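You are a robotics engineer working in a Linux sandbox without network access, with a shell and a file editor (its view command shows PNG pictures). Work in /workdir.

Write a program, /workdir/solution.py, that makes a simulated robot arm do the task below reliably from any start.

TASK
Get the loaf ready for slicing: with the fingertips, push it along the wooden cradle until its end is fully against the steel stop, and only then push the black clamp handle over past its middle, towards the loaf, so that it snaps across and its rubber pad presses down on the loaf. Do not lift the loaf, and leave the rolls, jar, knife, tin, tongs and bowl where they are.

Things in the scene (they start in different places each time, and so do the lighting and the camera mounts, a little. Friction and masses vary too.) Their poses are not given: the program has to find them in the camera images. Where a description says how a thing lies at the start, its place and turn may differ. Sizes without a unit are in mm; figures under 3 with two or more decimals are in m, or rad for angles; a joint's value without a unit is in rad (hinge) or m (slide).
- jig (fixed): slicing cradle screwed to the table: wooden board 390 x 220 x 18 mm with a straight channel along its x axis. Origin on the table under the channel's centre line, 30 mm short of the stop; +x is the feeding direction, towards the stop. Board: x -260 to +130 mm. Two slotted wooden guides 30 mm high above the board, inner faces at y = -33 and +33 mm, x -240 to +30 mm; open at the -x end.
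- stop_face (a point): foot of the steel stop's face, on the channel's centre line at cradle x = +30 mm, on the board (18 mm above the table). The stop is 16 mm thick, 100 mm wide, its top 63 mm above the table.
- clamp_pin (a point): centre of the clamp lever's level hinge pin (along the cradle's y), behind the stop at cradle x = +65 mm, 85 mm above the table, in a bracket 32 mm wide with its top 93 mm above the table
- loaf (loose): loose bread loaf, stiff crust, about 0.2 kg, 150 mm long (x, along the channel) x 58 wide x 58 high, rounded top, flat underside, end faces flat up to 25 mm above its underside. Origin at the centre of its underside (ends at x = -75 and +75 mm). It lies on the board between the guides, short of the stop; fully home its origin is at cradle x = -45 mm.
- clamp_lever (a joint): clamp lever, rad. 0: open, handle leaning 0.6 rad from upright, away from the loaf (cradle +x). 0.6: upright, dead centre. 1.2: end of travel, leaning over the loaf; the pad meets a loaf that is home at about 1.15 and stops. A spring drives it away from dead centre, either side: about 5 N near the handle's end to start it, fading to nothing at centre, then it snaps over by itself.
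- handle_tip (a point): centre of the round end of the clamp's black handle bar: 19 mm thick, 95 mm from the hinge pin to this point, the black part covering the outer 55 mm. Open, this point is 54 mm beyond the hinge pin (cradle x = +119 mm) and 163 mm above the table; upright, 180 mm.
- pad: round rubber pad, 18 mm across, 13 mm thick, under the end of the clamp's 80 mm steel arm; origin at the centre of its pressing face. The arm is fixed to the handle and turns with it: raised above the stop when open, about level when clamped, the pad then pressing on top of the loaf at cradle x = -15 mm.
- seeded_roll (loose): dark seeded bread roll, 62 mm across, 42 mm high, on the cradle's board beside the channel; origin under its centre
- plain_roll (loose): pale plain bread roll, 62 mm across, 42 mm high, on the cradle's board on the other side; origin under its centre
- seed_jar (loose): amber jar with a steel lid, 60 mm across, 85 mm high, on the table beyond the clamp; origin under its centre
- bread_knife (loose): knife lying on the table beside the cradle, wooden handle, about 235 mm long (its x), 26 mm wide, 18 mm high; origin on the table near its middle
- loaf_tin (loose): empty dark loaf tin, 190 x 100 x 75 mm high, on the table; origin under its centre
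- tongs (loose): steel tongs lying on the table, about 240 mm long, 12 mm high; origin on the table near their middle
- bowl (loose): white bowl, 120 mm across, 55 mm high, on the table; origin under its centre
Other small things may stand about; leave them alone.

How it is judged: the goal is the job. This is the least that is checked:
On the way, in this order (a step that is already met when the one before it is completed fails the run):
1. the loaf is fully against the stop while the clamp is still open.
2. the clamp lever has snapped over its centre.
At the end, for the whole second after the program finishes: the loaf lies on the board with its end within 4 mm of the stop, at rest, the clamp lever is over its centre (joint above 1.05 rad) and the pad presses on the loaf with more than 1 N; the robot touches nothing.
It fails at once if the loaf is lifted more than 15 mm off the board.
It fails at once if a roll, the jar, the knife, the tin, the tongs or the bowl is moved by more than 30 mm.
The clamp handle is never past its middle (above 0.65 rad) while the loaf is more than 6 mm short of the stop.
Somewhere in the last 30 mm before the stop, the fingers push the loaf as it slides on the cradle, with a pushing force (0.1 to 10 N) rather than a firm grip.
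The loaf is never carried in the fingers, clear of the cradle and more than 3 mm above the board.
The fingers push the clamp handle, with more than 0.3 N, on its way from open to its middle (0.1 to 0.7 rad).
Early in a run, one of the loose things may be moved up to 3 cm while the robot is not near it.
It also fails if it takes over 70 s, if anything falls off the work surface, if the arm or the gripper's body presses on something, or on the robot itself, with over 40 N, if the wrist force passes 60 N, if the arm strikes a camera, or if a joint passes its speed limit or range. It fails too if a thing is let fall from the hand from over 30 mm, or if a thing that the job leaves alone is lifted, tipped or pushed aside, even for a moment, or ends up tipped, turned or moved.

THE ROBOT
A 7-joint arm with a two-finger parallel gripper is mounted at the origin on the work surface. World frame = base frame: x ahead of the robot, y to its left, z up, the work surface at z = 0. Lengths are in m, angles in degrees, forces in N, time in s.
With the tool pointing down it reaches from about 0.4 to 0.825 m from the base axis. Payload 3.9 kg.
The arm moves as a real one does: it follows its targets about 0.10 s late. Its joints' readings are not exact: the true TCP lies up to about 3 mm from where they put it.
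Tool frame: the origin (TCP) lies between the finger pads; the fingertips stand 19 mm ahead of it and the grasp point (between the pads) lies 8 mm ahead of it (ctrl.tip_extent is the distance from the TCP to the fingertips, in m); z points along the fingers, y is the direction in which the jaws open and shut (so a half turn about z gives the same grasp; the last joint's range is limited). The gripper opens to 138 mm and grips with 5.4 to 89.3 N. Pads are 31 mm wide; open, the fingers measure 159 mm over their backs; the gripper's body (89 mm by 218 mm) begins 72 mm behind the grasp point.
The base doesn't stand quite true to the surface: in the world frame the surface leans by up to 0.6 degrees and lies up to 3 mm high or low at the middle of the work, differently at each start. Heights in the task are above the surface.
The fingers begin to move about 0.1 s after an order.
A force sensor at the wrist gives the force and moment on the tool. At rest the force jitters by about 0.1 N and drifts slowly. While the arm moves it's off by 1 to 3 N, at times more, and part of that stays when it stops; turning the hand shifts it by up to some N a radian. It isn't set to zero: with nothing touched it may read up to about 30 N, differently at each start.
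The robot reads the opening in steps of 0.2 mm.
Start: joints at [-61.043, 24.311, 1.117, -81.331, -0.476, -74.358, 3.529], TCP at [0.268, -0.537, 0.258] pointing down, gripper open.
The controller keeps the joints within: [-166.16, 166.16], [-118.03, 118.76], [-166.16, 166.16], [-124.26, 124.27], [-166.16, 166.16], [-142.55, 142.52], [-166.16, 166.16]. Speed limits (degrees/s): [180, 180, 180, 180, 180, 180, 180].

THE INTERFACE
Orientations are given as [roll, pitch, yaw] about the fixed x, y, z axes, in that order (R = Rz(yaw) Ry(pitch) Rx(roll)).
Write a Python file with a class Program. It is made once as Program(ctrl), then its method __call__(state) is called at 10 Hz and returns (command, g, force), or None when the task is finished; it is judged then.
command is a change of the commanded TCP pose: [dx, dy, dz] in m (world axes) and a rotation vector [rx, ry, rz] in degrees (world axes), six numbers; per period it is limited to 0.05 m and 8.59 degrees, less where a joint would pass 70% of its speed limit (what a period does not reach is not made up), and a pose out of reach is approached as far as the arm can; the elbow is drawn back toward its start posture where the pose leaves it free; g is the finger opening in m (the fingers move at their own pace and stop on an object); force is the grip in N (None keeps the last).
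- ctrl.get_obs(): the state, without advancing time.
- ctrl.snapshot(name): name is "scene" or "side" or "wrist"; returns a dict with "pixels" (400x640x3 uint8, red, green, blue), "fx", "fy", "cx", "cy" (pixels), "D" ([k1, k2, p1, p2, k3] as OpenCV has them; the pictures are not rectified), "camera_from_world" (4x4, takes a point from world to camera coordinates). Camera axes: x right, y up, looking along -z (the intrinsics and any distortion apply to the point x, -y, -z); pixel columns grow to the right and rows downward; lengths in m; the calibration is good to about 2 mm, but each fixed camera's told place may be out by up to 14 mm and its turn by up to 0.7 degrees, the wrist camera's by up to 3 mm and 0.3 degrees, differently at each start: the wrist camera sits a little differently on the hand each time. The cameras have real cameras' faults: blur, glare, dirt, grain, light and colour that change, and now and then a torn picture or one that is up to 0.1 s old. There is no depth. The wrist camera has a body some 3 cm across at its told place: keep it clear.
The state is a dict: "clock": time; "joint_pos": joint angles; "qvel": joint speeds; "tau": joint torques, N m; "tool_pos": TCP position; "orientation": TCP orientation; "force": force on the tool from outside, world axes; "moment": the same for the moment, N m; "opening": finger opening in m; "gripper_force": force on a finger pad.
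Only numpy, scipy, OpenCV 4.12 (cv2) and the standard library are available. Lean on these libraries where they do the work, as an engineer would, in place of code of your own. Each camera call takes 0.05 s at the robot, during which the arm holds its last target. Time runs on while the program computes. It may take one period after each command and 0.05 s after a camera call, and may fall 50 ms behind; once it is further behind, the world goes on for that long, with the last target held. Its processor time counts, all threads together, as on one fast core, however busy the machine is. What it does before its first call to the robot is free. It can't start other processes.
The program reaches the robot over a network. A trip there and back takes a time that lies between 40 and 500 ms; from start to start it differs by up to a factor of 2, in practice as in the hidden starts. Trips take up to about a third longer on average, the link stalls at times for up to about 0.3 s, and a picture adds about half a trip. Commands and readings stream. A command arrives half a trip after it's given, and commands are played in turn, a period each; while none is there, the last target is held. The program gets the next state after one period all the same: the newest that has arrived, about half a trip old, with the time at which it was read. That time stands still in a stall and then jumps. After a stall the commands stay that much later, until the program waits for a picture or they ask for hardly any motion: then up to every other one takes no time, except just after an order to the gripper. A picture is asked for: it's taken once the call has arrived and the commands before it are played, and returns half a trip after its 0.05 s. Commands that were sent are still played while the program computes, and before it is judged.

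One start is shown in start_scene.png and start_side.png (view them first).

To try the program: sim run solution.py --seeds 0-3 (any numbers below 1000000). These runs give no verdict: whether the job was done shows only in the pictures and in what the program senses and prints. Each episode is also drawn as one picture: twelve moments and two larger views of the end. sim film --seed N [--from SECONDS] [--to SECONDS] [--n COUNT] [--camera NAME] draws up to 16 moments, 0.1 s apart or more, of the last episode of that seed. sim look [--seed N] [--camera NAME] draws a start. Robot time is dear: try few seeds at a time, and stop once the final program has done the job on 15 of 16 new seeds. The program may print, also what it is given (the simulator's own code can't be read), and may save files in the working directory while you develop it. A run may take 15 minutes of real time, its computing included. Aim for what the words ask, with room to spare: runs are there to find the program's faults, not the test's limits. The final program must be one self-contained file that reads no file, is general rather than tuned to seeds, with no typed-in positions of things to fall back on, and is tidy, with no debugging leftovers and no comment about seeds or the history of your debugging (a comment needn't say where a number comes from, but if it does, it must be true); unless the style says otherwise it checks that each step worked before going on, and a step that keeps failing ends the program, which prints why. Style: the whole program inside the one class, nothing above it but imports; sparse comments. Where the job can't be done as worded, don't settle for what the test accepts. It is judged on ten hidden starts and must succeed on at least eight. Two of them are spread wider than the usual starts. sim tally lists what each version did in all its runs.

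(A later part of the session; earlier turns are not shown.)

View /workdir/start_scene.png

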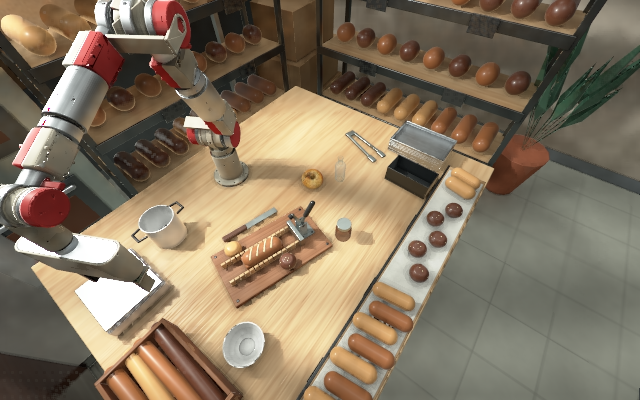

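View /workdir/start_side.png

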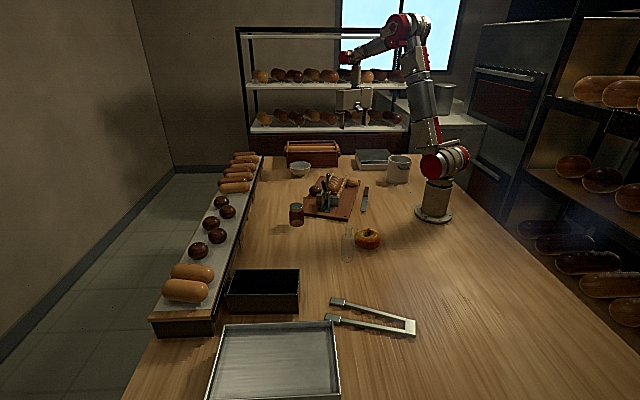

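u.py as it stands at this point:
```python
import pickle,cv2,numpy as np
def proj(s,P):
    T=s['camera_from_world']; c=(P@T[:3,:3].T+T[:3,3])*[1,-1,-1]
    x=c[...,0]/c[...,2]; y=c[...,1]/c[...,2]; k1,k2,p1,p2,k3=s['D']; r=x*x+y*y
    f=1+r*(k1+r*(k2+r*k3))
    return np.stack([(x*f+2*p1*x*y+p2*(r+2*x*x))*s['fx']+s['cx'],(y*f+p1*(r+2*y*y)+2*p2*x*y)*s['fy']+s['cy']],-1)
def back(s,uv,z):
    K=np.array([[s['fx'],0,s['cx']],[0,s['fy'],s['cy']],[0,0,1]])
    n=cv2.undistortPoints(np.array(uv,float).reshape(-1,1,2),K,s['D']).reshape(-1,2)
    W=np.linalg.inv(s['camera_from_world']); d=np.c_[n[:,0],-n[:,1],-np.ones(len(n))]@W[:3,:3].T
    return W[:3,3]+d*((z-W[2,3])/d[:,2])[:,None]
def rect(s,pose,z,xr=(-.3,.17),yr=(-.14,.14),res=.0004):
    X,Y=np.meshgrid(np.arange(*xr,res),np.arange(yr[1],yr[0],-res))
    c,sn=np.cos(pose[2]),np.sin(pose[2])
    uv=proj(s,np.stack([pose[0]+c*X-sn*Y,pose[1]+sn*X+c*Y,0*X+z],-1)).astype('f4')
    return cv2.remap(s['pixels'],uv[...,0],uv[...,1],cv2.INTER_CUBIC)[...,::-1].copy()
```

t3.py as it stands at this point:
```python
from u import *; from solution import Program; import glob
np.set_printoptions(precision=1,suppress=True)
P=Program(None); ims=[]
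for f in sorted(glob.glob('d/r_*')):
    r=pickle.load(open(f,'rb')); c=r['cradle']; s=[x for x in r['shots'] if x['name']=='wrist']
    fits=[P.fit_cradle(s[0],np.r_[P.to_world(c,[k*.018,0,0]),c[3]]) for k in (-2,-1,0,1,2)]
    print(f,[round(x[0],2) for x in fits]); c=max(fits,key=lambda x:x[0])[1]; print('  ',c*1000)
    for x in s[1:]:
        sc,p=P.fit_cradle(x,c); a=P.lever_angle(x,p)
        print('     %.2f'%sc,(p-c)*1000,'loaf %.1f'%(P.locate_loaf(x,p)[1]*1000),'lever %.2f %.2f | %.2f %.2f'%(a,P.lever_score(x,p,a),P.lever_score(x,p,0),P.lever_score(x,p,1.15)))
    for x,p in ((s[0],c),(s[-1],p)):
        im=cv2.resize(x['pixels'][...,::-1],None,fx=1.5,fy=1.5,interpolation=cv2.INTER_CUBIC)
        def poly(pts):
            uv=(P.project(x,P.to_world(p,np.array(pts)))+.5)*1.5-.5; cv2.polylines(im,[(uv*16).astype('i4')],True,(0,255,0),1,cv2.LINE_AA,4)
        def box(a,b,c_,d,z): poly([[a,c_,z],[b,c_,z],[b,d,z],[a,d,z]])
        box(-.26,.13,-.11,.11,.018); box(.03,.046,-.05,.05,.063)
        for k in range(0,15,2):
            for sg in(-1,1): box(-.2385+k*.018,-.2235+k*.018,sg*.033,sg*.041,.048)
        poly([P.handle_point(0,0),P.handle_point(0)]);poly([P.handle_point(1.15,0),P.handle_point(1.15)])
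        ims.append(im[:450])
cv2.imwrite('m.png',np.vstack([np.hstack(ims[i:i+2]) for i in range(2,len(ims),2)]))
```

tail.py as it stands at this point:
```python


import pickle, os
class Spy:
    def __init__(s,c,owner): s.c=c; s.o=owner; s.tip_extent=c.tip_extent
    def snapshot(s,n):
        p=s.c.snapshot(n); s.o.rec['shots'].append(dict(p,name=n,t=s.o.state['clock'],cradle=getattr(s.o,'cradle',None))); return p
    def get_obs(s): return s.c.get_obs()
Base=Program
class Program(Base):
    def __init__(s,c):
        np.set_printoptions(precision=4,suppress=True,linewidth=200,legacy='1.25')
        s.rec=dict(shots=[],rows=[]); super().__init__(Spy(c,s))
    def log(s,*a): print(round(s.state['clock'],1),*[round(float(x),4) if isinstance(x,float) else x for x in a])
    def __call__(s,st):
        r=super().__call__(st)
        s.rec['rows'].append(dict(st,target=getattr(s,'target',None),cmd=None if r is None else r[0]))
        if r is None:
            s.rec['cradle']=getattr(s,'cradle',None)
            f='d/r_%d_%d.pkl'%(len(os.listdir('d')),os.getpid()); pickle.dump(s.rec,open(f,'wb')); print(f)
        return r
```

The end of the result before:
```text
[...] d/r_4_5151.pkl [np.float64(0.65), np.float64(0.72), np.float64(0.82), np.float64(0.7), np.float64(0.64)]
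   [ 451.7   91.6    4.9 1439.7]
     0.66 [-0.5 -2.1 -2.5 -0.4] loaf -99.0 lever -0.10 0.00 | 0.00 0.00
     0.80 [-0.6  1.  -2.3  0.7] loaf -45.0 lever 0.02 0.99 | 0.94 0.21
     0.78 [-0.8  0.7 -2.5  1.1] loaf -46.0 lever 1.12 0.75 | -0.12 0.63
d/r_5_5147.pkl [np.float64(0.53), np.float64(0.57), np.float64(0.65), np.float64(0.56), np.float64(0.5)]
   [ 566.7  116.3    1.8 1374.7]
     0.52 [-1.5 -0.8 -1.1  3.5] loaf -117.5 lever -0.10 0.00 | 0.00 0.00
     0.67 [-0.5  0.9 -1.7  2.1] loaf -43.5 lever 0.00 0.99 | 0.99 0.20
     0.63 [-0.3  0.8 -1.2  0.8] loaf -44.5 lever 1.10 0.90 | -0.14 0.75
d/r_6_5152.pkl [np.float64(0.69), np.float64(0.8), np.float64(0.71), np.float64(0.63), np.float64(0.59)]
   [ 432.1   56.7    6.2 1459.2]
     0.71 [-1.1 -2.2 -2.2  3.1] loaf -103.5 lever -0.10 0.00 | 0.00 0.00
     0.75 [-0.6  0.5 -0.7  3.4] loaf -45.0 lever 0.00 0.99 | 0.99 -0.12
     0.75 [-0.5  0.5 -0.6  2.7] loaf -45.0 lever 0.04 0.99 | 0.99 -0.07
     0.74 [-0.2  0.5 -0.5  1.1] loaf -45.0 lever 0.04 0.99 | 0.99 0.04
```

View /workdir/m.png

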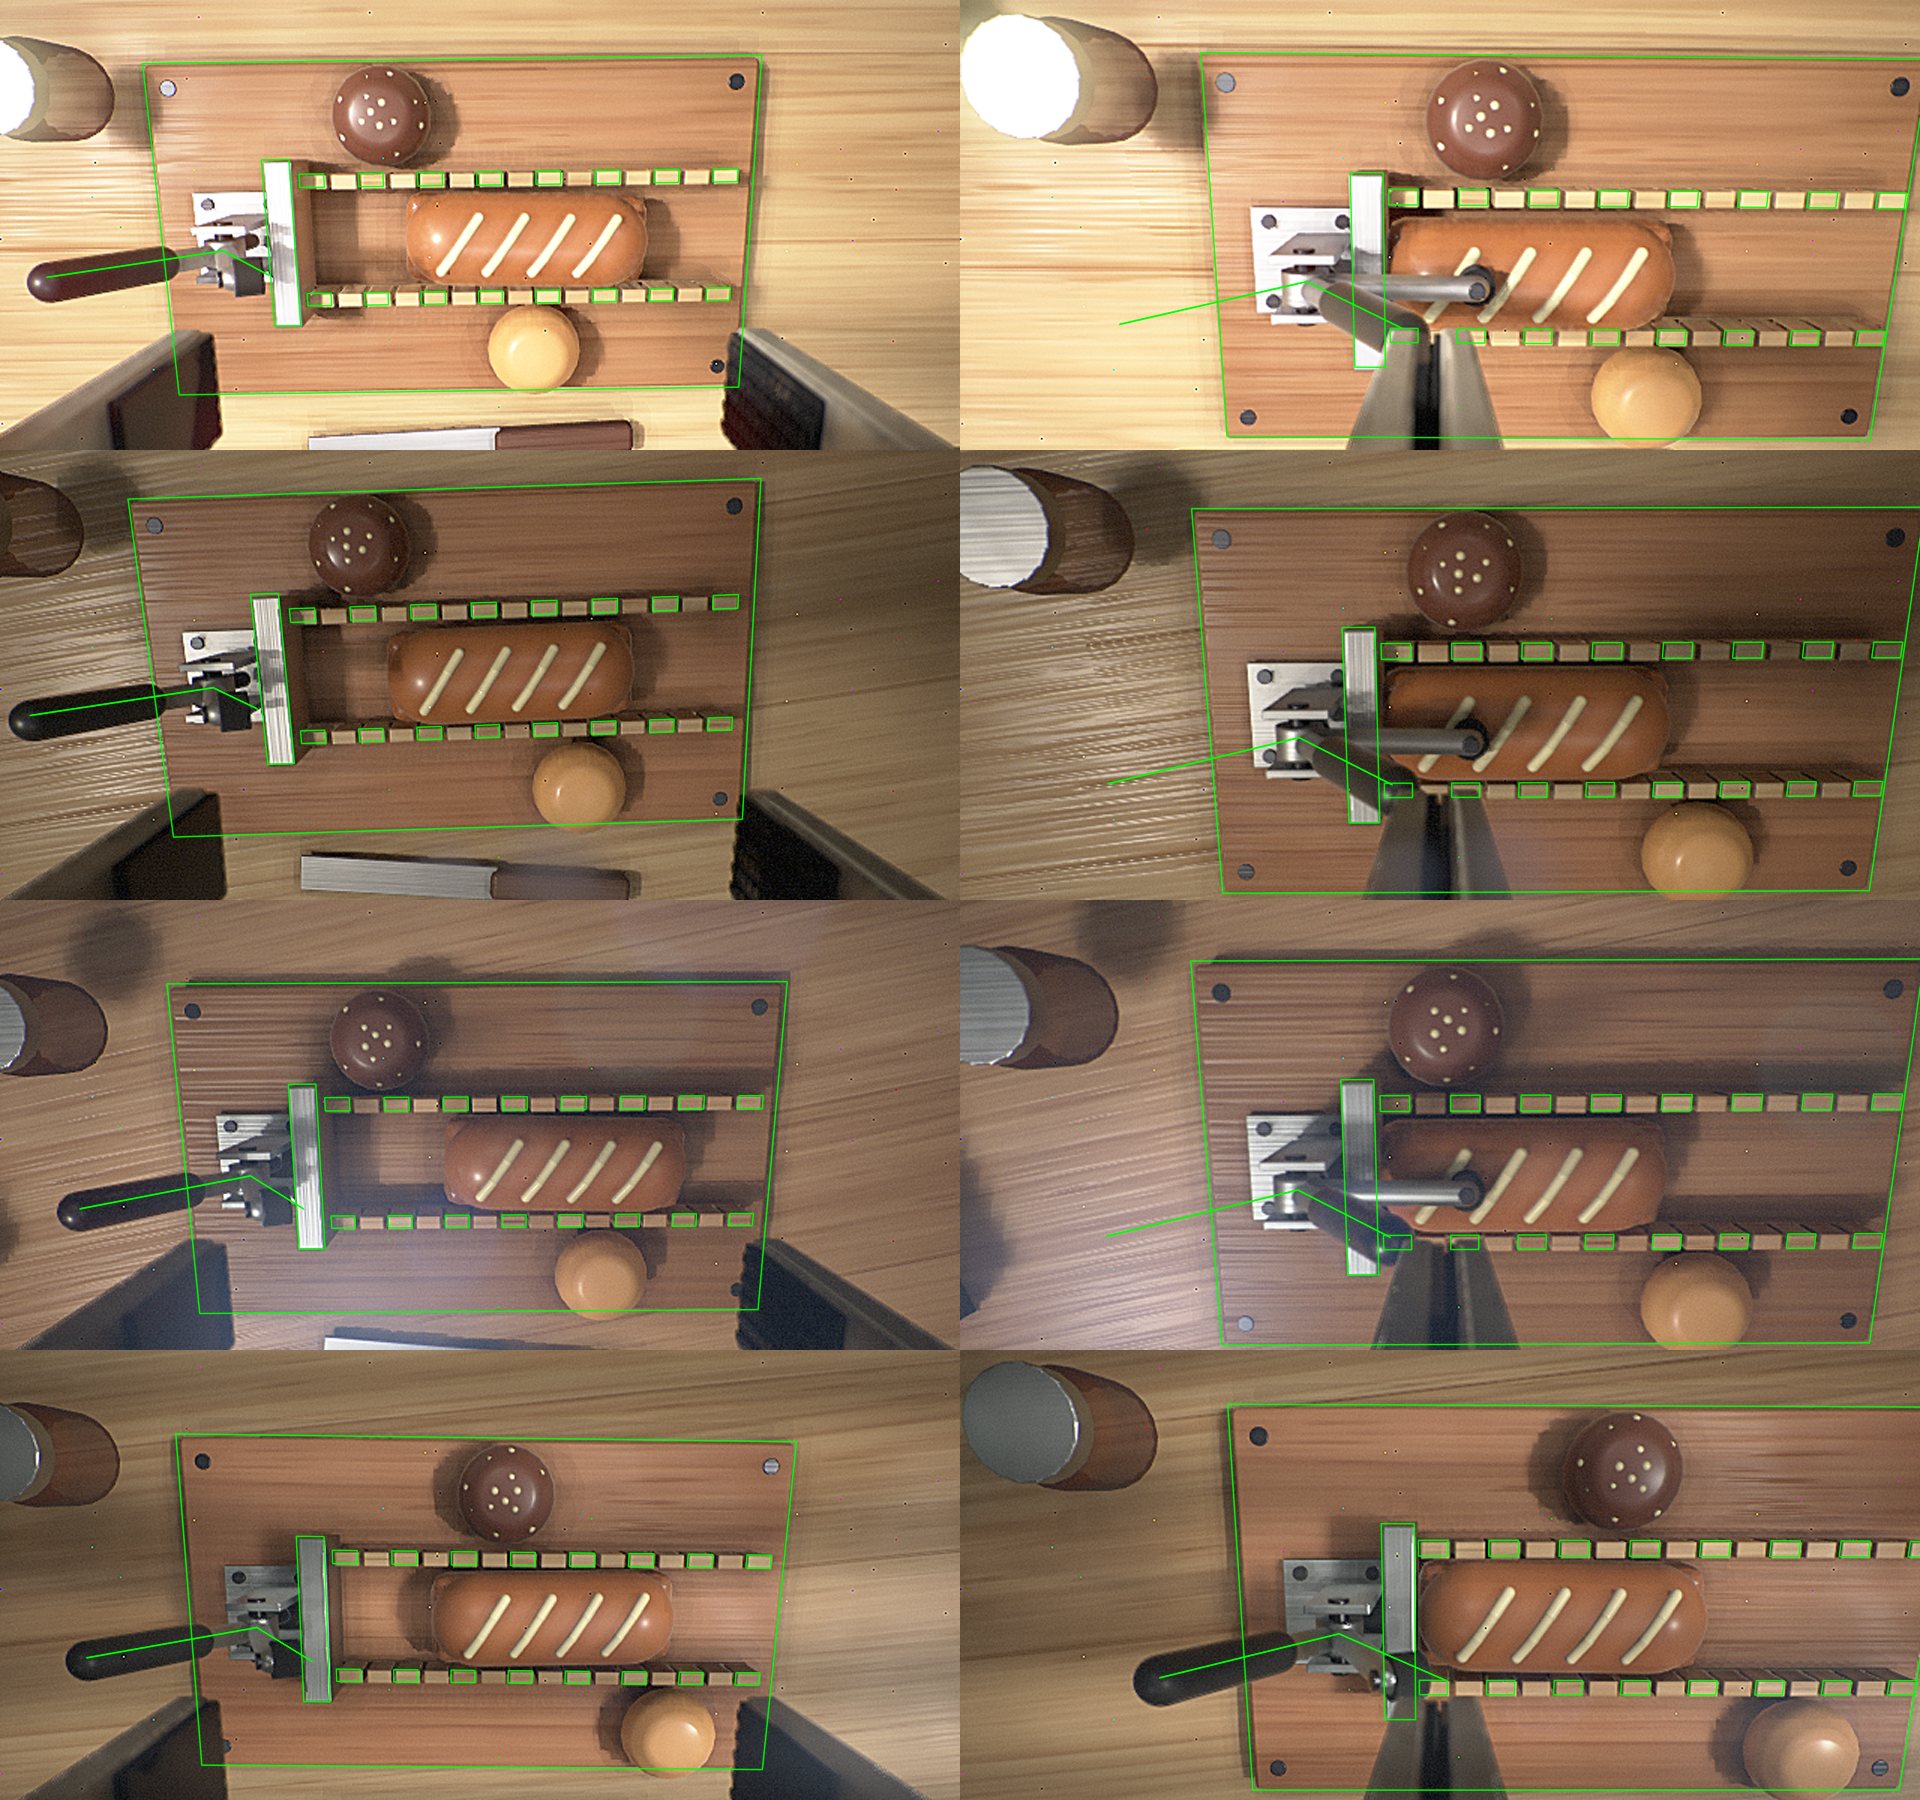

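```bash
cd /workdir; cat > solution.py <<'E'
import cv2
import numpy as np
from scipy import ndimage, optimize
from scipy.spatial.transform import Rotation


class Program:
    """Push the loaf to the stop, then throw the clamp, both with the back of the shut fingers.

    A cradle pose is (x, y, z, yaw) in the world; other coordinates are in the cradle's frame.
    """

    BOARD_MIDDLE, BOARD_Z, GUIDE_Z, STOP_Z, SLOT_PITCH = -0.065, 0.018, 0.048, 0.063, 0.018
    LOAF_HALF, LOAF_TOP, LOAF_HOME = 0.075, 0.076, -0.045
    PIN_X, PIN_Z, HANDLE_LENGTH, HANDLE_RADIUS, DEAD_CENTRE = 0.065, 0.085, 0.095, 0.0095, 0.6
    FINGER_THICKNESS = 0.012
    PUSH_Z, CLEAR_Z, SURVEY_Z = 0.032, 0.225, 0.29
    PERIOD, TRIES = 0.1, 3

    class Failure(Exception):
        pass

    def __init__(self, ctrl):
        cv2.setNumThreads(1)
        self.ctrl = ctrl
        self.opening = 0.138
        self.state = self.cradle = self.target = self.target_turn = None
        self.steps = self.job()

    def __call__(self, state):
        self.state = state
        try:
            return next(self.steps), self.opening, 20.0
        except StopIteration:
            print("Done.")
        except self.Failure as why:
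            print("Gave up:", why)
        return None

    # The job

    def job(self):
        yield from self.take_pose_as_target()
        yield from self.spot_cradle()
        loaf = yield from self.survey_cradle()
        self.opening = 0.0
        yield from self.feed_loaf(loaf)
        yield from self.close_clamp()

    def spot_cradle(self):
        for _ in range(self.TRIES):
            score, self.cradle = self.search_cradle(self.ctrl.snapshot("scene"), np.array([0.58, 0.0]), 0.36, 0.005,
                                                    np.radians(np.arange(-180, 180, 3)))
            if score > 0.25:
                return
            yield from self.hold(2)
        raise self.Failure("the cradle is not to be seen in the scene camera")

    def survey_cradle(self):
        """Measure the cradle from above until two pictures agree; returns the loaf's x."""
        yield from self.move([self.BOARD_MIDDLE, 0, self.SURVEY_Z], 0.3)
        yield from self.hold(10)
        seen = []
        for _ in range(2 * self.TRIES):
            shot = self.ctrl.snapshot("wrist")
            score, pose = self.measure_cradle(shot)
            yield from self.hold(1)
            if score < 0.4:
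                continue
            if any(np.linalg.norm(pose[:3] - other[:3]) < 0.003 for other in seen):
                self.cradle = pose
                yield from self.take_pose_as_target()
                return self.locate_loaf(shot, pose)[1]
            seen.append(pose)
        raise self.Failure("the cradle could not be measured with the wrist camera")

    def feed_loaf(self, loaf):
        behind = self.LOAF_HALF + self.FINGER_THICKNESS
        home = self.LOAF_HOME - behind
        loaf, _ = yield from self.look([loaf - behind - 0.015, 0, 0.19])
        for _ in range(self.TRIES):
            start = min(loaf, self.LOAF_HOME) - behind - 0.015
            lean = self.lean_for(np.linspace([start, 0, 0], [home, 0, 0], 5))
            yield from self.move([start, 0, self.tips()[2]], 0.2, lean)
            yield from self.move([start, 0, self.LOAF_TOP + 0.015], 0.15, lean)
            felt_stop = False
            if not (yield from self.guarded([([start, 0, self.PUSH_Z], 0.03, 7.0)])):
                felt_stop = yield from self.guarded([([home - 0.011, 0, self.PUSH_Z], 0.025, 7.0),
                                                     ([home + 0.016, 0, self.PUSH_Z], 0.0035, 4.5)])
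            x, _, z = self.tips()
            yield from self.move([x - 0.008, 0, z], 0.04, lean)
            yield from self.move([x - 0.008, 0, 0.16], 0.15, lean)
            loaf, _ = yield from self.look([-0.06, 0, self.CLEAR_Z])
            print(f"Loaf pushed: stop felt {felt_stop}, gap {1000 * (self.LOAF_HOME - loaf):.1f} mm")
            if felt_stop and abs(loaf - self.LOAF_HOME) < 0.003:
                return
        raise self.Failure("the loaf does not reach the stop")

    def close_clamp(self):
        # The fingers rise along the handle's arc, so that it need not slide on them.
        reach = self.HANDLE_RADIUS + self.FINGER_THICKNESS
        arc = [self.handle_point(a) + [reach, 0, -0.023 + 0.014 * a] for a in np.linspace(0, 0.85, 12)]
        start = arc[0] + [0.015, 0, -0.003]
        # A little towards the base, where the fingers do not hide the shut handle.
        viewpoint = [0, 0.02 * np.sign(np.sin(self.cradle[3])), self.CLEAR_Z]
        for _ in range(self.TRIES):
            yield from self.move([start[0], 0, self.CLEAR_Z], 0.2)
            if not (yield from self.guarded([(start, 0.05, 7.0)])):
                yield from self.guarded([(point, 0.025, 20.0) for point in arc])
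            yield from self.hold(6)
            yield from self.move([self.tips()[0] + 0.01, 0, self.CLEAR_Z], 0.15)
            loaf, lever = yield from self.look(viewpoint)
            print(f"Handle pushed: lever {lever:.2f} rad, gap {1000 * (self.LOAF_HOME - loaf):.1f} mm")
            if loaf < self.LOAF_HOME - 0.004:
                raise self.Failure("the loaf has slipped back from the stop")
            if lever > 1.0:
                return
        raise self.Failure("the clamp does not snap over")

    def look(self, viewpoint):
        """Returns the loaf's x and the lever's angle, measured against the cradle in the same picture."""
        yield from self.move(viewpoint, 0.2)
        yield from self.hold(6)
        for _ in range(self.TRIES):
            shot = self.ctrl.snapshot("wrist")
            fit, pose = self.fit_cradle(shot, self.cradle)
            score, loaf = self.locate_loaf(shot, pose)
            if fit > 0.3 and score > 0.5:
                return loaf, self.lever_angle(shot, pose)
            yield from self.hold(2)
        raise self.Failure("the loaf is not to be seen in the channel")

    # Motion; places are those of the fingertips

    def hold(self, periods):
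        for _ in range(periods):
            yield np.zeros(6)

    def take_pose_as_target(self):
        yield from self.hold(2)
        self.target = np.array(self.state["tool_pos"], float)
        self.target_turn = Rotation.from_euler("xyz", self.state["orientation"], degrees=True)

    def tcp_for(self, tips):
        return self.to_world(self.cradle, tips) - self.target_turn.apply([0, 0, self.ctrl.tip_extent])

    def tips(self):
        return Rotation.from_euler("z", -self.cradle[3]).apply(self.state["tool_pos"] - self.tcp_for([0, 0, 0]))

    def lean_for(self, path):
        """Close to the base the hand leans outwards, which keeps the elbow off its limit."""
        radius = np.linalg.norm(self.to_world(self.cradle, path)[:, :2], axis=1).min()
        return np.clip((0.45 - radius) / 0.35, 0, 0.25)

    def move(self, tips, speed, lean=0.0):
        """Free move; the jaws lie along the channel, with the camera on the side away from the base."""
        turn = Rotation.from_euler("xyz", [np.pi, lean, self.cradle[3] % np.pi - np.pi / 2])
        spin = (turn * self.target_turn.inv()).as_rotvec(degrees=True)
        self.target_turn = turn
        way = self.tcp_for(tips) - self.target
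        self.target = self.target + way
        seconds = max(np.linalg.norm(way) / speed, np.linalg.norm(spin) / 45)
        progress = (1 - np.cos(np.linspace(0, np.pi, int(1.3 * seconds / self.PERIOD) + 4))) / 2
        for share in np.diff(progress):
            yield share * np.r_[way, spin]

    def guarded(self, legs):
        """Follow (place, speed, force limit) legs; stop and return True if the resistance passes the limit."""
        yield from self.hold(5)
        readings = []
        for _ in range(3):
            yield from self.hold(1)
            readings.append(self.state["force"])
        rest = np.mean(readings, axis=0)
        clock, over = None, 0
        for tips, speed, limit in legs:
            way = self.tcp_for(tips) - self.target
            periods = int(np.linalg.norm(way) / (speed * self.PERIOD)) + 1
            for _ in range(periods):
                while self.state["clock"] == clock:  # the link has stalled
                    yield from self.hold(1)
                clock = self.state["clock"]
                resistance = (rest - self.state["force"]) @ way / np.linalg.norm(way)
                over = over + 1 if resistance > limit else 0
                if over == 2:
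                    return True
                self.target = self.target + way / periods
                yield np.r_[way / periods, 0, 0, 0]
        return False

    # Geometry

    def handle_point(self, angle, radius=HANDLE_LENGTH):
        slant = self.DEAD_CENTRE - angle
        return np.array([self.PIN_X + radius * np.sin(slant), 0, self.PIN_Z + radius * np.cos(slant)])

    @staticmethod
    def to_world(pose, points):
        c, s = np.cos(pose[3]), np.sin(pose[3])
        return np.asarray(points) @ np.array([[c, s, 0], [-s, c, 0], [0, 0, 1]]) + pose[:3]

    @staticmethod
    def project(shot, points):
        T = shot["camera_from_world"]
        cam = (points.reshape(-1, 3) @ T[:3, :3].T + T[:3, 3]) * [1, -1, -1]
        K = np.array([[shot["fx"], 0, shot["cx"]], [0, shot["fy"], shot["cy"]], [0, 0, 1]])
        uv = cv2.projectPoints(cam, np.zeros(3), np.zeros(3), K, np.asarray(shot["D"], float))[0]
        return uv.reshape(*points.shape[:-1], 2)

    # Vision

    @staticmethod
    def paleness(shot, blur):
        """High on the table, guides, steel and the loaf's slashes; low on the red-brown board and crust."""
        log = np.log(shot["pixels"].astype(np.float32) + 8)
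        return cv2.GaussianBlur(2 * log[..., 1] - 1.2 * log[..., 0], (0, 0), blur)

    def contrast(self, shot, image, pose, pairs):
        """How well (pale point, dark point) pairs match the image, from -1 to 1."""
        uv = self.project(shot, self.to_world(pose, pairs))
        value = ndimage.map_coordinates(image, [uv[..., 1], uv[..., 0]], order=1, cval=np.nan)
        return np.nan_to_num(np.tanh((value[..., 0] - value[..., 1]) / 0.25)).mean(axis=-1)

    def search_cradle(self, shot, centre, half, cell, yaws):
        """Match the board's outline and the two pale guides in a top view; returns the score and pose."""
        pale = self.paleness(shot, 0.7)
        n = int(0.23 / cell)
        ticks = np.arange(-int(half / cell) - n, int(half / cell) + n + 1) * cell
        X, Y = np.meshgrid(centre[0] + ticks, centre[1] + ticks)

        def top_view(z):
            uv = self.project(shot, np.dstack([X, Y, np.full_like(X, z)])).astype(np.float32)
            return cv2.remap(pale, uv, None, cv2.INTER_LINEAR, borderMode=cv2.BORDER_REPLICATE)

        board = cv2.GaussianBlur(top_view(self.BOARD_Z), (0, 0), 1.0)
        gx, gy = cv2.Sobel(board, -1, 1, 0) / 8, cv2.Sobel(board, -1, 0, 1) / 8
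        norm = np.hypot(gx, gy) + 0.03
        guides = top_view(self.GUIDE_Z)
        ridge = np.tanh((guides - cv2.GaussianBlur(guides, (0, 0), 0.008 / cell)) / 0.15)
        features = np.dstack([gx / norm, gy / norm, ridge])

        # Each mark is x, y and its weights for the three features.
        marks = []
        for s in (-1, 1):
            marks += [(x, s * 0.11, 0, s, 0) for x in np.arange(-0.255, 0.13, 0.004)]
            marks += [(self.BOARD_MIDDLE + s * 0.195, y, s, 0, 0) for y in np.arange(-0.106, 0.11, 0.004)]
            marks += [(x, s * 0.037, 0, 0, 1) for x in np.arange(-0.238, 0.03, 0.004)]
        marks = np.array(marks)
        matches = []
        for yaw in yaws:
            R = np.array([[np.cos(yaw), np.sin(yaw)], [-np.sin(yaw), np.cos(yaw)]])
            col, row = np.rint((marks[:, :2] - [self.BOARD_MIDDLE, 0]) @ R / cell).astype(int).T + n
            template = np.zeros((2 * n + 1, 2 * n + 1, 3), np.float32)
            np.add.at(template, (row, col), np.c_[marks[:, 2:4] @ R, marks[:, 4]] / len(marks))
            _, score, _, (u, v) = cv2.minMaxLoc(cv2.matchTemplate(features, template, cv2.TM_CCORR))
            origin = centre + ticks[[u + n, v + n]] - self.BOARD_MIDDLE * R[0]
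            matches.append((score, np.array([*origin, 0, yaw])))
        return max(matches, key=lambda match: match[0])

    def measure_cradle(self, shot):
        """Best fit near the rough pose, trying both feeding directions and the neighbouring slots."""
        centre = self.to_world(self.cradle, [self.BOARD_MIDDLE, 0, 0])[:2]
        fits = []
        for turn in (0, np.pi):
            yaws = self.cradle[3] + turn + np.radians(np.arange(-12, 13, 1.5))
            _, pose = self.search_cradle(shot, centre, 0.06, 0.003, yaws)
            for slots in range(-2, 3):
                origin = self.to_world(pose, [slots * self.SLOT_PITCH, 0, 0])
                fits.append(self.fit_cradle(shot, np.r_[origin, pose[3]]))
        return max(fits, key=lambda fit: fit[0])

    def cradle_pairs(self):
        """(pale, dark) points across the edges of the guides' teeth, the board and the stop."""
        pairs = []
        for s in (-1, 1):
            z = self.GUIDE_Z
            for x in -0.231 + self.SLOT_PITCH * np.arange(15):
                pairs += [[(x + d, s * 0.035, z), (x + d, s * 0.031, z)] for d in (-0.004, 0.004)]
                pairs += [[(x + d, s * 0.039, z), (x + d, s * 0.043, z)] for d in (-0.004, 0.004)]
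                pairs += [[(x + d * 0.005, s * 0.037, z), (x + d * 0.009, s * 0.037, z)] for d in (-1, 1)]
            z, end = self.BOARD_Z, self.BOARD_MIDDLE + s * 0.195
            pairs += [[(x, s * 0.112, z), (x, s * 0.108, z)] for x in np.linspace(-0.255, 0.125, 30)]
            pairs += [[(end + s * 0.002, y, z), (end - s * 0.002, y, z)] for y in np.linspace(-0.105, 0.105, 30)]
            z = self.STOP_Z
            pairs += [[(0.032, s * y, z), (0.028, s * y, z)] for y in np.linspace(0.002, 0.048, 12)]
            pairs += [[(x, s * 0.048, z), (x, s * 0.052, z)] for x in np.linspace(0.032, 0.044, 8)]
        return np.array(pairs)

    def fit_cradle(self, shot, pose):
        pairs = self.cradle_pairs()
        for blur, step in ((2.0, 0.004), (0.9, 0.0015)):
            image = self.paleness(shot, blur)
            simplex = pose + step * np.vstack([np.zeros(4), np.diag([1, 1, 1, 5])])
            fit = optimize.minimize(lambda p: -self.contrast(shot, image, p, pairs), pose, method="Nelder-Mead",
                                    options=dict(initial_simplex=simplex, xatol=2e-4, fatol=1e-3))
            pose = fit.x
        return -fit.fun, pose

    def locate_loaf(self, shot, pose):
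        """Slide the pattern of the four pale slashes along the channel; returns the score and the loaf's x."""
        pairs = []
        for middle in 0.027 * np.array([-1.5, -0.5, 0.5, 1.5]):
            for t in np.linspace(-1, 1, 7):
                x, y, z = middle + 0.0115 * t, 0.016 * t, self.LOAF_TOP - 0.005 * t * t
                pairs += [[(x, y, z), (x + d, y, z)] for d in (-0.006, 0.006)]
        places = np.arange(-0.21, -0.03, 0.0005)
        shifts = np.array([[(x, y, 0) for y in (-0.003, 0, 0.003)] for x in places])
        scores = self.contrast(shot, self.paleness(shot, 1.6), pose, np.array(pairs) + shifts[:, :, None, None])
        best = ndimage.gaussian_filter1d(scores.mean(axis=1), 3).argmax()
        return scores[best].max(), places[best]

    def lever_angle(self, shot, pose):
        """The angle at which the handle's outline stands out best, dark against what lies below it."""
        red = cv2.GaussianBlur(np.log(shot["pixels"][..., 0].astype(np.float32) + 8), (0, 0), 1.0)
        camera = np.linalg.inv(shot["camera_from_world"])[:3, 3]
        camera = Rotation.from_euler("z", -pose[3]).apply(camera - pose[:3])

        def score(angle):
            bar = np.array([self.handle_point(angle, r) for r in np.linspace(0.05, self.HANDLE_LENGTH, 8)])
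            sight = (bar[-1] - camera) / np.linalg.norm(bar[-1] - camera)
            side = np.cross(sight, bar[-1] - bar[0])
            side /= np.linalg.norm(side)
            ahead = np.cross(side, sight)
            rim = [(point, s * side) for point in bar for s in (-1, 1)]
            rim += [(bar[-1], np.cos(t) * ahead + np.sin(t) * side) for t in np.linspace(-1.2, 1.2, 7)]
            return self.contrast(shot, red, pose, np.array([[p + 0.012 * out, p + 0.007 * out] for p, out in rim]))

        return max(np.arange(-0.1, 1.3, 0.02), key=score)
E
cat > t3.py <<'E'
from u import *; from solution import Program; import glob,sys,time
np.set_printoptions(precision=1,suppress=True)
P=Program(None)
for f in sorted(glob.glob('d/r_*'),key=lambda f:int(f.split('_')[1]))[int(sys.argv[1]):]:
    r=pickle.load(open(f,'rb')); s=[x for x in r['shots'] if x['name']=='wrist']; P.cradle=s[0]['cradle']
    t=time.process_time(); sc,c=P.measure_cradle(s[0]); t=time.process_time()-t
    fits=[P.fit_cradle(s[0],np.r_[P.to_world(c,[k*.018,0,0]),c[3]]) for k in (-1,0,1)]
    print(f,['%.2f'%x[0] for x in fits],c*1000,'%.2f s'%t)
    for x in s:
        sc,p=P.fit_cradle(x,c); l=P.locate_loaf(x,p)
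        print('     %.2f'%sc,(p-c)*1000,'loaf %.2f %.1f'%(l[0],l[1]*1000),'lever %.2f'%P.lever_angle(x,p))
E
python3 t3.py 0; python3 -c "
from scipy.spatial.transform import Rotation as R;import numpy as np
print(R.from_euler('xyz',[np.pi,.2,0]).apply([0,0,1]))"
```

```text
d/r_2_4223.pkl ['0.60', '0.84', '0.61'] [ 522.2  -12.9   -0.2 1883.1] 0.57 s
     0.84 [ 0.  -0.   0.1  0.3] loaf 1.00 -122.5 lever -0.04
     0.57 [-0.8 -1.4 -1.   3.6] loaf 1.00 -121.0 lever -0.10
     0.87 [-0.2 -0.3 -0.2  0.2] loaf 1.00 -44.5 lever 1.00
     0.43 [ 0.4  2.6  1.2 -1.6] loaf 0.71 -46.5 lever 0.02
     0.62 [ 0.4  1.2  0.2 -0.3] loaf 0.81 -46.0 lever 1.14
     0.86 [ 0.1 -0.4 -0.4  0.7] loaf 0.95 -44.5 lever 1.14
d/r_3_5150.pkl ['0.62', '0.84', '0.64'] [ 433.4   84.4    1.6 1577.8] 0.63 s
     0.84 [ 0.   0.  -0.1 -0.2] loaf 0.99 -109.5 lever 0.04
     0.59 [-0.4 -2.3 -1.  -4.8] loaf 1.00 -108.5 lever -0.10
     0.76 [-0.4 -0.2 -4.  -2.2] loaf 0.90 -47.5 lever 0.16
     0.74 [-0.5 -0.7 -4.8 -3.6] loaf 0.76 -47.5 lever 1.08
d/r_4_5151.pkl ['0.62', '0.83', '0.65'] [ 451.2   91.4    4.8 1442.4] 0.62 s
     0.83 [-0.1  0.   0.   0.6] loaf 0.98 -102.5 lever 0.02
     0.58 [-0.1 -2.  -2.1 -3.6] loaf 0.97 -101.0 lever -0.10
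     0.81 [-0.4  1.1 -2.3 -0.8] loaf 1.00 -46.5 lever 0.02
     0.77 [-0.5  0.8 -2.4 -0.6] loaf 0.92 -46.0 lever 1.12
d/r_5_5147.pkl ['0.50', '0.67', '0.48'] [ 566.4  116.5    1.7 1376. ] 0.69 s
     0.67 [0.  0.  0.1 0. ] loaf 0.99 -118.0 lever -0.02
     0.46 [-1.2 -1.1 -0.9  2. ] loaf 0.98 -117.5 lever -0.10
     0.70 [-0.3  0.5 -1.4  0.8] loaf 0.99 -44.5 lever 0.00
     0.63 [-0.2  0.5 -1.   0.1] loaf 0.91 -44.5 lever 1.10
d/r_6_5152.pkl ['0.61', '0.82', '0.64'] [ 432.1   56.7    6.2 1459.3] 0.69 s
     0.82 [-0.   0.   0.1  0. ] loaf 0.99 -106.0 lever 0.06
     0.63 [-1.  -2.1 -2.1  3.1] loaf 1.00 -104.0 lever -0.10
     0.73 [-0.4  0.6 -0.8  1.6] loaf 1.00 -45.0 lever 0.04
     0.73 [-0.4  0.6 -0.5  2.1] loaf 1.00 -45.0 lever 0.04
     0.72 [-0.2  0.6 -0.3  0.7] loaf 1.00 -45.0 lever 0.04
[-1.98669331e-01 -1.22464680e-16 -9.80066578e-01]
```

```bash
cd /workdir; python3 - <<'E'
s=open('solution.py').read()
a=s.index('    def locate_loaf'); b=s.index('    def lever_angle')
s=s[:a]+'''    def locate_loaf(self, shot, pose):
        """Slide the pattern of the four pale slashes along the channel; returns the score and the loaf's x."""
        def slash(t):
            return np.array([0.0115 * t, 0.016 * t, self.LOAF_TOP - 0.005 * t * t])

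        outline = [[slash(t), slash(t) + [d, 0, 0]] for t in np.linspace(-1, 1, 5) for d in (-0.006, 0.006)]
        outline += [[slash(s * t), slash(s * (t + 0.35))] for s in (-1, 1) for t in (0.9, 1.0, 1.1)]
        pairs = np.concatenate([np.array(outline) + [0.027 * k, 0, 0] for k in (-1.5, -0.5, 0.5, 1.5)])
        image = self.paleness(shot, 2.0)

        def misfit(xy):
            return -self.contrast(shot, image, pose, pairs + [*xy, 0])

        place = np.array(min(((x, y) for x in np.arange(-0.21, -0.03, 0.002) for y in (-0.003, 0, 0.003)), key=misfit))
        simplex = place + 0.0015 * np.vstack([np.zeros(2), np.eye(2)])
        fit = optimize.minimize(misfit, place, method="Nelder-Mead", options=dict(initial_simplex=simplex))
        return -fit.fun, fit.x[0]

'''+s[b:]
open('solution.py','w').write(s)
E
python3 t3.py 0
```

```text
d/r_2_4223.pkl ['0.60', '0.84', '0.61'] [ 522.2  -12.9   -0.2 1883.1] 0.58 s
     0.84 [ 0.  -0.   0.1  0.3] loaf 0.99 -122.3 lever -0.04
     0.57 [-0.8 -1.4 -1.   3.6] loaf 0.99 -120.4 lever -0.10
     0.87 [-0.2 -0.3 -0.2  0.2] loaf 1.00 -44.2 lever 1.00
     0.43 [ 0.4  2.6  1.2 -1.6] loaf 0.62 -45.3 lever 0.02
     0.62 [ 0.4  1.2  0.2 -0.3] loaf 0.81 -72.2 lever 1.14
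     0.86 [ 0.1 -0.4 -0.4  0.7] loaf 0.96 -43.4 lever 1.14
d/r_3_5150.pkl ['0.62', '0.84', '0.64'] [ 433.4   84.4    1.6 1577.8] 0.54 s
     0.84 [ 0.   0.  -0.1 -0.2] loaf 0.99 -109.1 lever 0.04
     0.59 [-0.4 -2.3 -1.  -4.8] loaf 0.99 -107.5 lever -0.10
     0.76 [-0.4 -0.2 -4.  -2.2] loaf 0.99 -45.4 lever 0.16
     0.74 [-0.5 -0.7 -4.8 -3.6] loaf 0.96 -45.1 lever 1.08
d/r_4_5151.pkl ['0.62', '0.83', '0.65'] [ 451.2   91.4    4.8 1442.4] 0.56 s
     0.83 [-0.1  0.   0.   0.6] loaf 0.99 -101.2 lever 0.02
     0.58 [-0.1 -2.  -2.1 -3.6] loaf 0.99 -99.3 lever -0.10
     0.81 [-0.4  1.1 -2.3 -0.8] loaf 1.00 -45.4 lever 0.02
     0.77 [-0.5  0.8 -2.4 -0.6] loaf 0.96 -44.5 lever 1.12
d/r_5_5147.pkl ['0.50', '0.67', '0.48'] [ 566.4  116.5    1.7 1376. ] 0.62 s
     0.67 [0.  0.  0.1 0. ] loaf 0.97 -117.7 lever -0.02
     0.46 [-1.2 -1.1 -0.9  2. ] loaf 0.98 -116.4 lever -0.10
     0.70 [-0.3  0.5 -1.4  0.8] loaf 0.99 -44.0 lever 0.00
     0.63 [-0.2  0.5 -1.   0.1] loaf 0.94 -43.8 lever 1.10
d/r_6_5152.pkl ['0.61', '0.82', '0.64'] [ 432.1   56.7    6.2 1459.3] 0.64 s
     0.82 [-0.   0.   0.1  0. ] loaf 0.98 -106.0 lever 0.06
     0.63 [-1.  -2.1 -2.1  3.1] loaf 0.99 -103.4 lever -0.10
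     0.73 [-0.4  0.6 -0.8  1.6] loaf 0.99 -45.8 lever 0.04
     0.73 [-0.4  0.6 -0.5  2.1] loaf 0.99 -45.8 lever 0.04
     0.72 [-0.2  0.6 -0.3  0.7] loaf 0.99 -45.8 lever 0.04
```

```bash
cd /workdir; python3 - <<'E'
s=open('tail.py').read()
s=s.replace("    def __call__(s,st):","""    def guarded(s,legs):
        n=len(s.rec['rows']); r=yield from super().guarded(legs)
        F=np.array([w['force'] for w in s.rec['rows'][n:]]); F=F-F[5:8].mean(0); F=Rotation.from_euler('z',-s.cradle[3]).apply(F)
        q=np.array([w['joint_pos'] for w in s.rec['rows'][n:]])
        s.log('guard',r,(s.tips()*1000).round(1),F.min(0).round(1),F.max(0).round(1),'q4',q[:,3].min().round(1)); return r
    def measure_cradle(s,shot):
        r=super().measure_cradle(shot); s.log('cradle',*r); return r
    def __call__(s,st):""")
open('tail.py','w').write(s)
E
cat solution.py tail.py > dev.py; (cat dev.py; echo "    def lean_for(s,p): return 0.25") > dev_lean.py; sim run dev.py --seeds 16,5,8,10; sim run dev_lean.py --seeds 24
```

```text
seed 16: ran (38.86 s, 1.57 s of it while the program computed)
  peaks (forces smoothed over 0.04 s; joint_speed as a share of its limit): {'wrist_N': 9.96, 'joint_speed': 0.16}
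  printed:
    4.7 cradle 0.8241 [0.4321 0.0567 0.0062 1.4593]
    5.5 cradle 0.8196 [0.432  0.0566 0.0063 1.4606]
    13.0 guard False [-205.1   -0.9   38.7] [-0.6 -0.3 -1.3] [0.4 0.5 0.4] q4 -115.8
    20.9 guard True [-132.1   -0.5   32.8] [-6.9 -0.7 -0.9] [0.2 0.6 0.5] q4 -117.6
    Loaf pushed: stop felt True, gap 0.2 mm
    29.0 guard False [155.4  -0.8 148.7] [-0.6 -0.2 -0.9] [1.5 0.8 0.6] q4 -104.1
    34.5 guard False [ 68.6  -0.3 166.7] [-0.5 -0.5 -1.6] [4.7 2.9 4.9] q4 -107.6
    Handle pushed: lever 1.14 rad, gap 0.7 mm
    Done.
    d/r_8_8552.pkl
seed 5: ran (40.58 s, 1.81 s of it while the program computed)
  peaks (forces smoothed over 0.04 s; joint_speed as a share of its limit): {'wrist_N': 8.91, 'joint_speed': 0.17}
  printed:
    5.1 cradle 0.8695 [ 0.5933  0.0952 -0.0017  1.704 ]
    6.0 cradle 0.8691 [ 0.5934  0.0953 -0.0016  1.7039]
    13.6 guard False [-215.2   -0.4   39.2] [-0.3 -0.4 -0.6] [0.3 0.5 0.8] q4 -89.5
    22.6 guard True [-131.5    0.9   32.6] [-5.8 -1.3 -1.2] [0.3 0.4 1.1] q4 -93.6
    Loaf pushed: stop felt True, gap 0.3 mm
    30.7 guard False [155.1  -0.4 149.2] [-0.7 -1.2 -0.4] [0.7 0.7 1. ] q4 -84.7
    36.2 guard False [ 69.2  -0.4 166.6] [-0.2 -3.3 -1.9] [3.6 0.7 1.9] q4 -86.4
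    Handle pushed: lever 1.14 rad, gap 0.9 mm
    Done.
    d/r_10_8551.pkl
seed 8: ran (39.92 s, 1.61 s of it while the program computed)
  peaks (forces smoothed over 0.04 s; joint_speed as a share of its limit): {'wrist_N': 10.11, 'joint_speed': 0.18}
  printed:
    5.3 cradle 0.8012 [0.4078 0.2076 0.0012 1.7674]
    6.4 cradle 0.7957 [0.4078 0.2077 0.0012 1.7677]
    14.0 guard False [-192.1   -0.2   44.3] [-0.4 -0.5 -1. ] [0.5 0.2 0.8] q4 -116.5
    21.7 guard True [-131.9    0.2   32.4] [-5.7 -0.4 -0.9] [0.3 0.3 0.8] q4 -117.7
    Loaf pushed: stop felt True, gap -0.0 mm
    29.9 guard False [155.2  -0.2 158.9] [-0.7 -0.7 -1. ] [0.5 0.2 0.7] q4 -100.1
    35.4 guard False [ 73.4   0.2 166.4] [-0.4 -0.5 -2.5] [2.9 0.8 0.4] q4 -104.6
    Handle pushed: lever 1.16 rad, gap 0.1 mm
    Done.
    d/r_9_8555.pkl
seed 10: ran (12.81 s, 4.04 s of it while the program computed)
  peaks (forces smoothed over 0.04 s; joint_speed as a share of its limit): {'wrist_N': 3.34, 'joint_speed': 0.73}
  printed:
    6.0 cradle 0.2126 [ 0.8864  0.0263  0.0374 -1.5757]
    7.1 cradle 0.2046 [ 0.8864  0.0263  0.0376 -1.5781]
    8.0 cradle 0.1744 [0.8788 0.1534 0.0122 1.5721]
    8.8 cradle 0.1664 [0.879  0.1531 0.0108 1.5758]
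    9.7 cradle 0.1688 [ 0.8789  0.0188  0.0111 -1.5717]
    10.5 cradle 0.1703 [ 0.8787  0.0172  0.0052 -1.5683]
    Gave up: the cradle could not be measured with the wrist camera
    d/r_7_8553.pkl
seed 5 drawn, picture: /workdir/pics/film_11_5.png
seed 8 drawn, picture: /workdir/pics/film_11_8.png
seed 10 drawn, picture: /workdir/pics/film_11_10.png
seed 16 drawn, picture: /workdir/pics/film_11_16.png
4 run
seed 24: ran (38.37 s, 1.4 s of it while the program computed)
  peaks (forces smoothed over 0.04 s; joint_speed as a share of its limit): {'wrist_N': 5.52, 'joint_speed': 0.19}
  printed:
    4.7 cradle 0.845 [0.4334 0.0844 0.0016 1.5778]
    5.4 cradle 0.8424 [0.4334 0.0844 0.0013 1.5771]
    13.2 guard False [-208.8   -0.4   38.9] [-0.9 -0.4 -1.2] [0.4 0.7 0.6] q4 -105.9
    20.3 guard True [-135.5    0.4   32.7] [-4.9 -0.9 -1. ] [0.2 0.5 0.9] q4 -108.1
    Loaf pushed: stop felt True, gap 1.0 mm
    28.5 guard False [155.3  -0.4 148.6] [-0.8 -0.8 -0.1] [0.9 0.7 1.1] q4 -104.8
    34.0 guard False [ 69.    0.2 166.6] [-0.5 -0.6 -2.4] [4.2 2.  3.9] q4 -107.7
    Handle pushed: lever 1.16 rad, gap 1.6 mm
    Done.
    d/r_11_11882.pkl
seed 24 drawn, picture: /workdir/pics/film_12_24.png
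1 run
```

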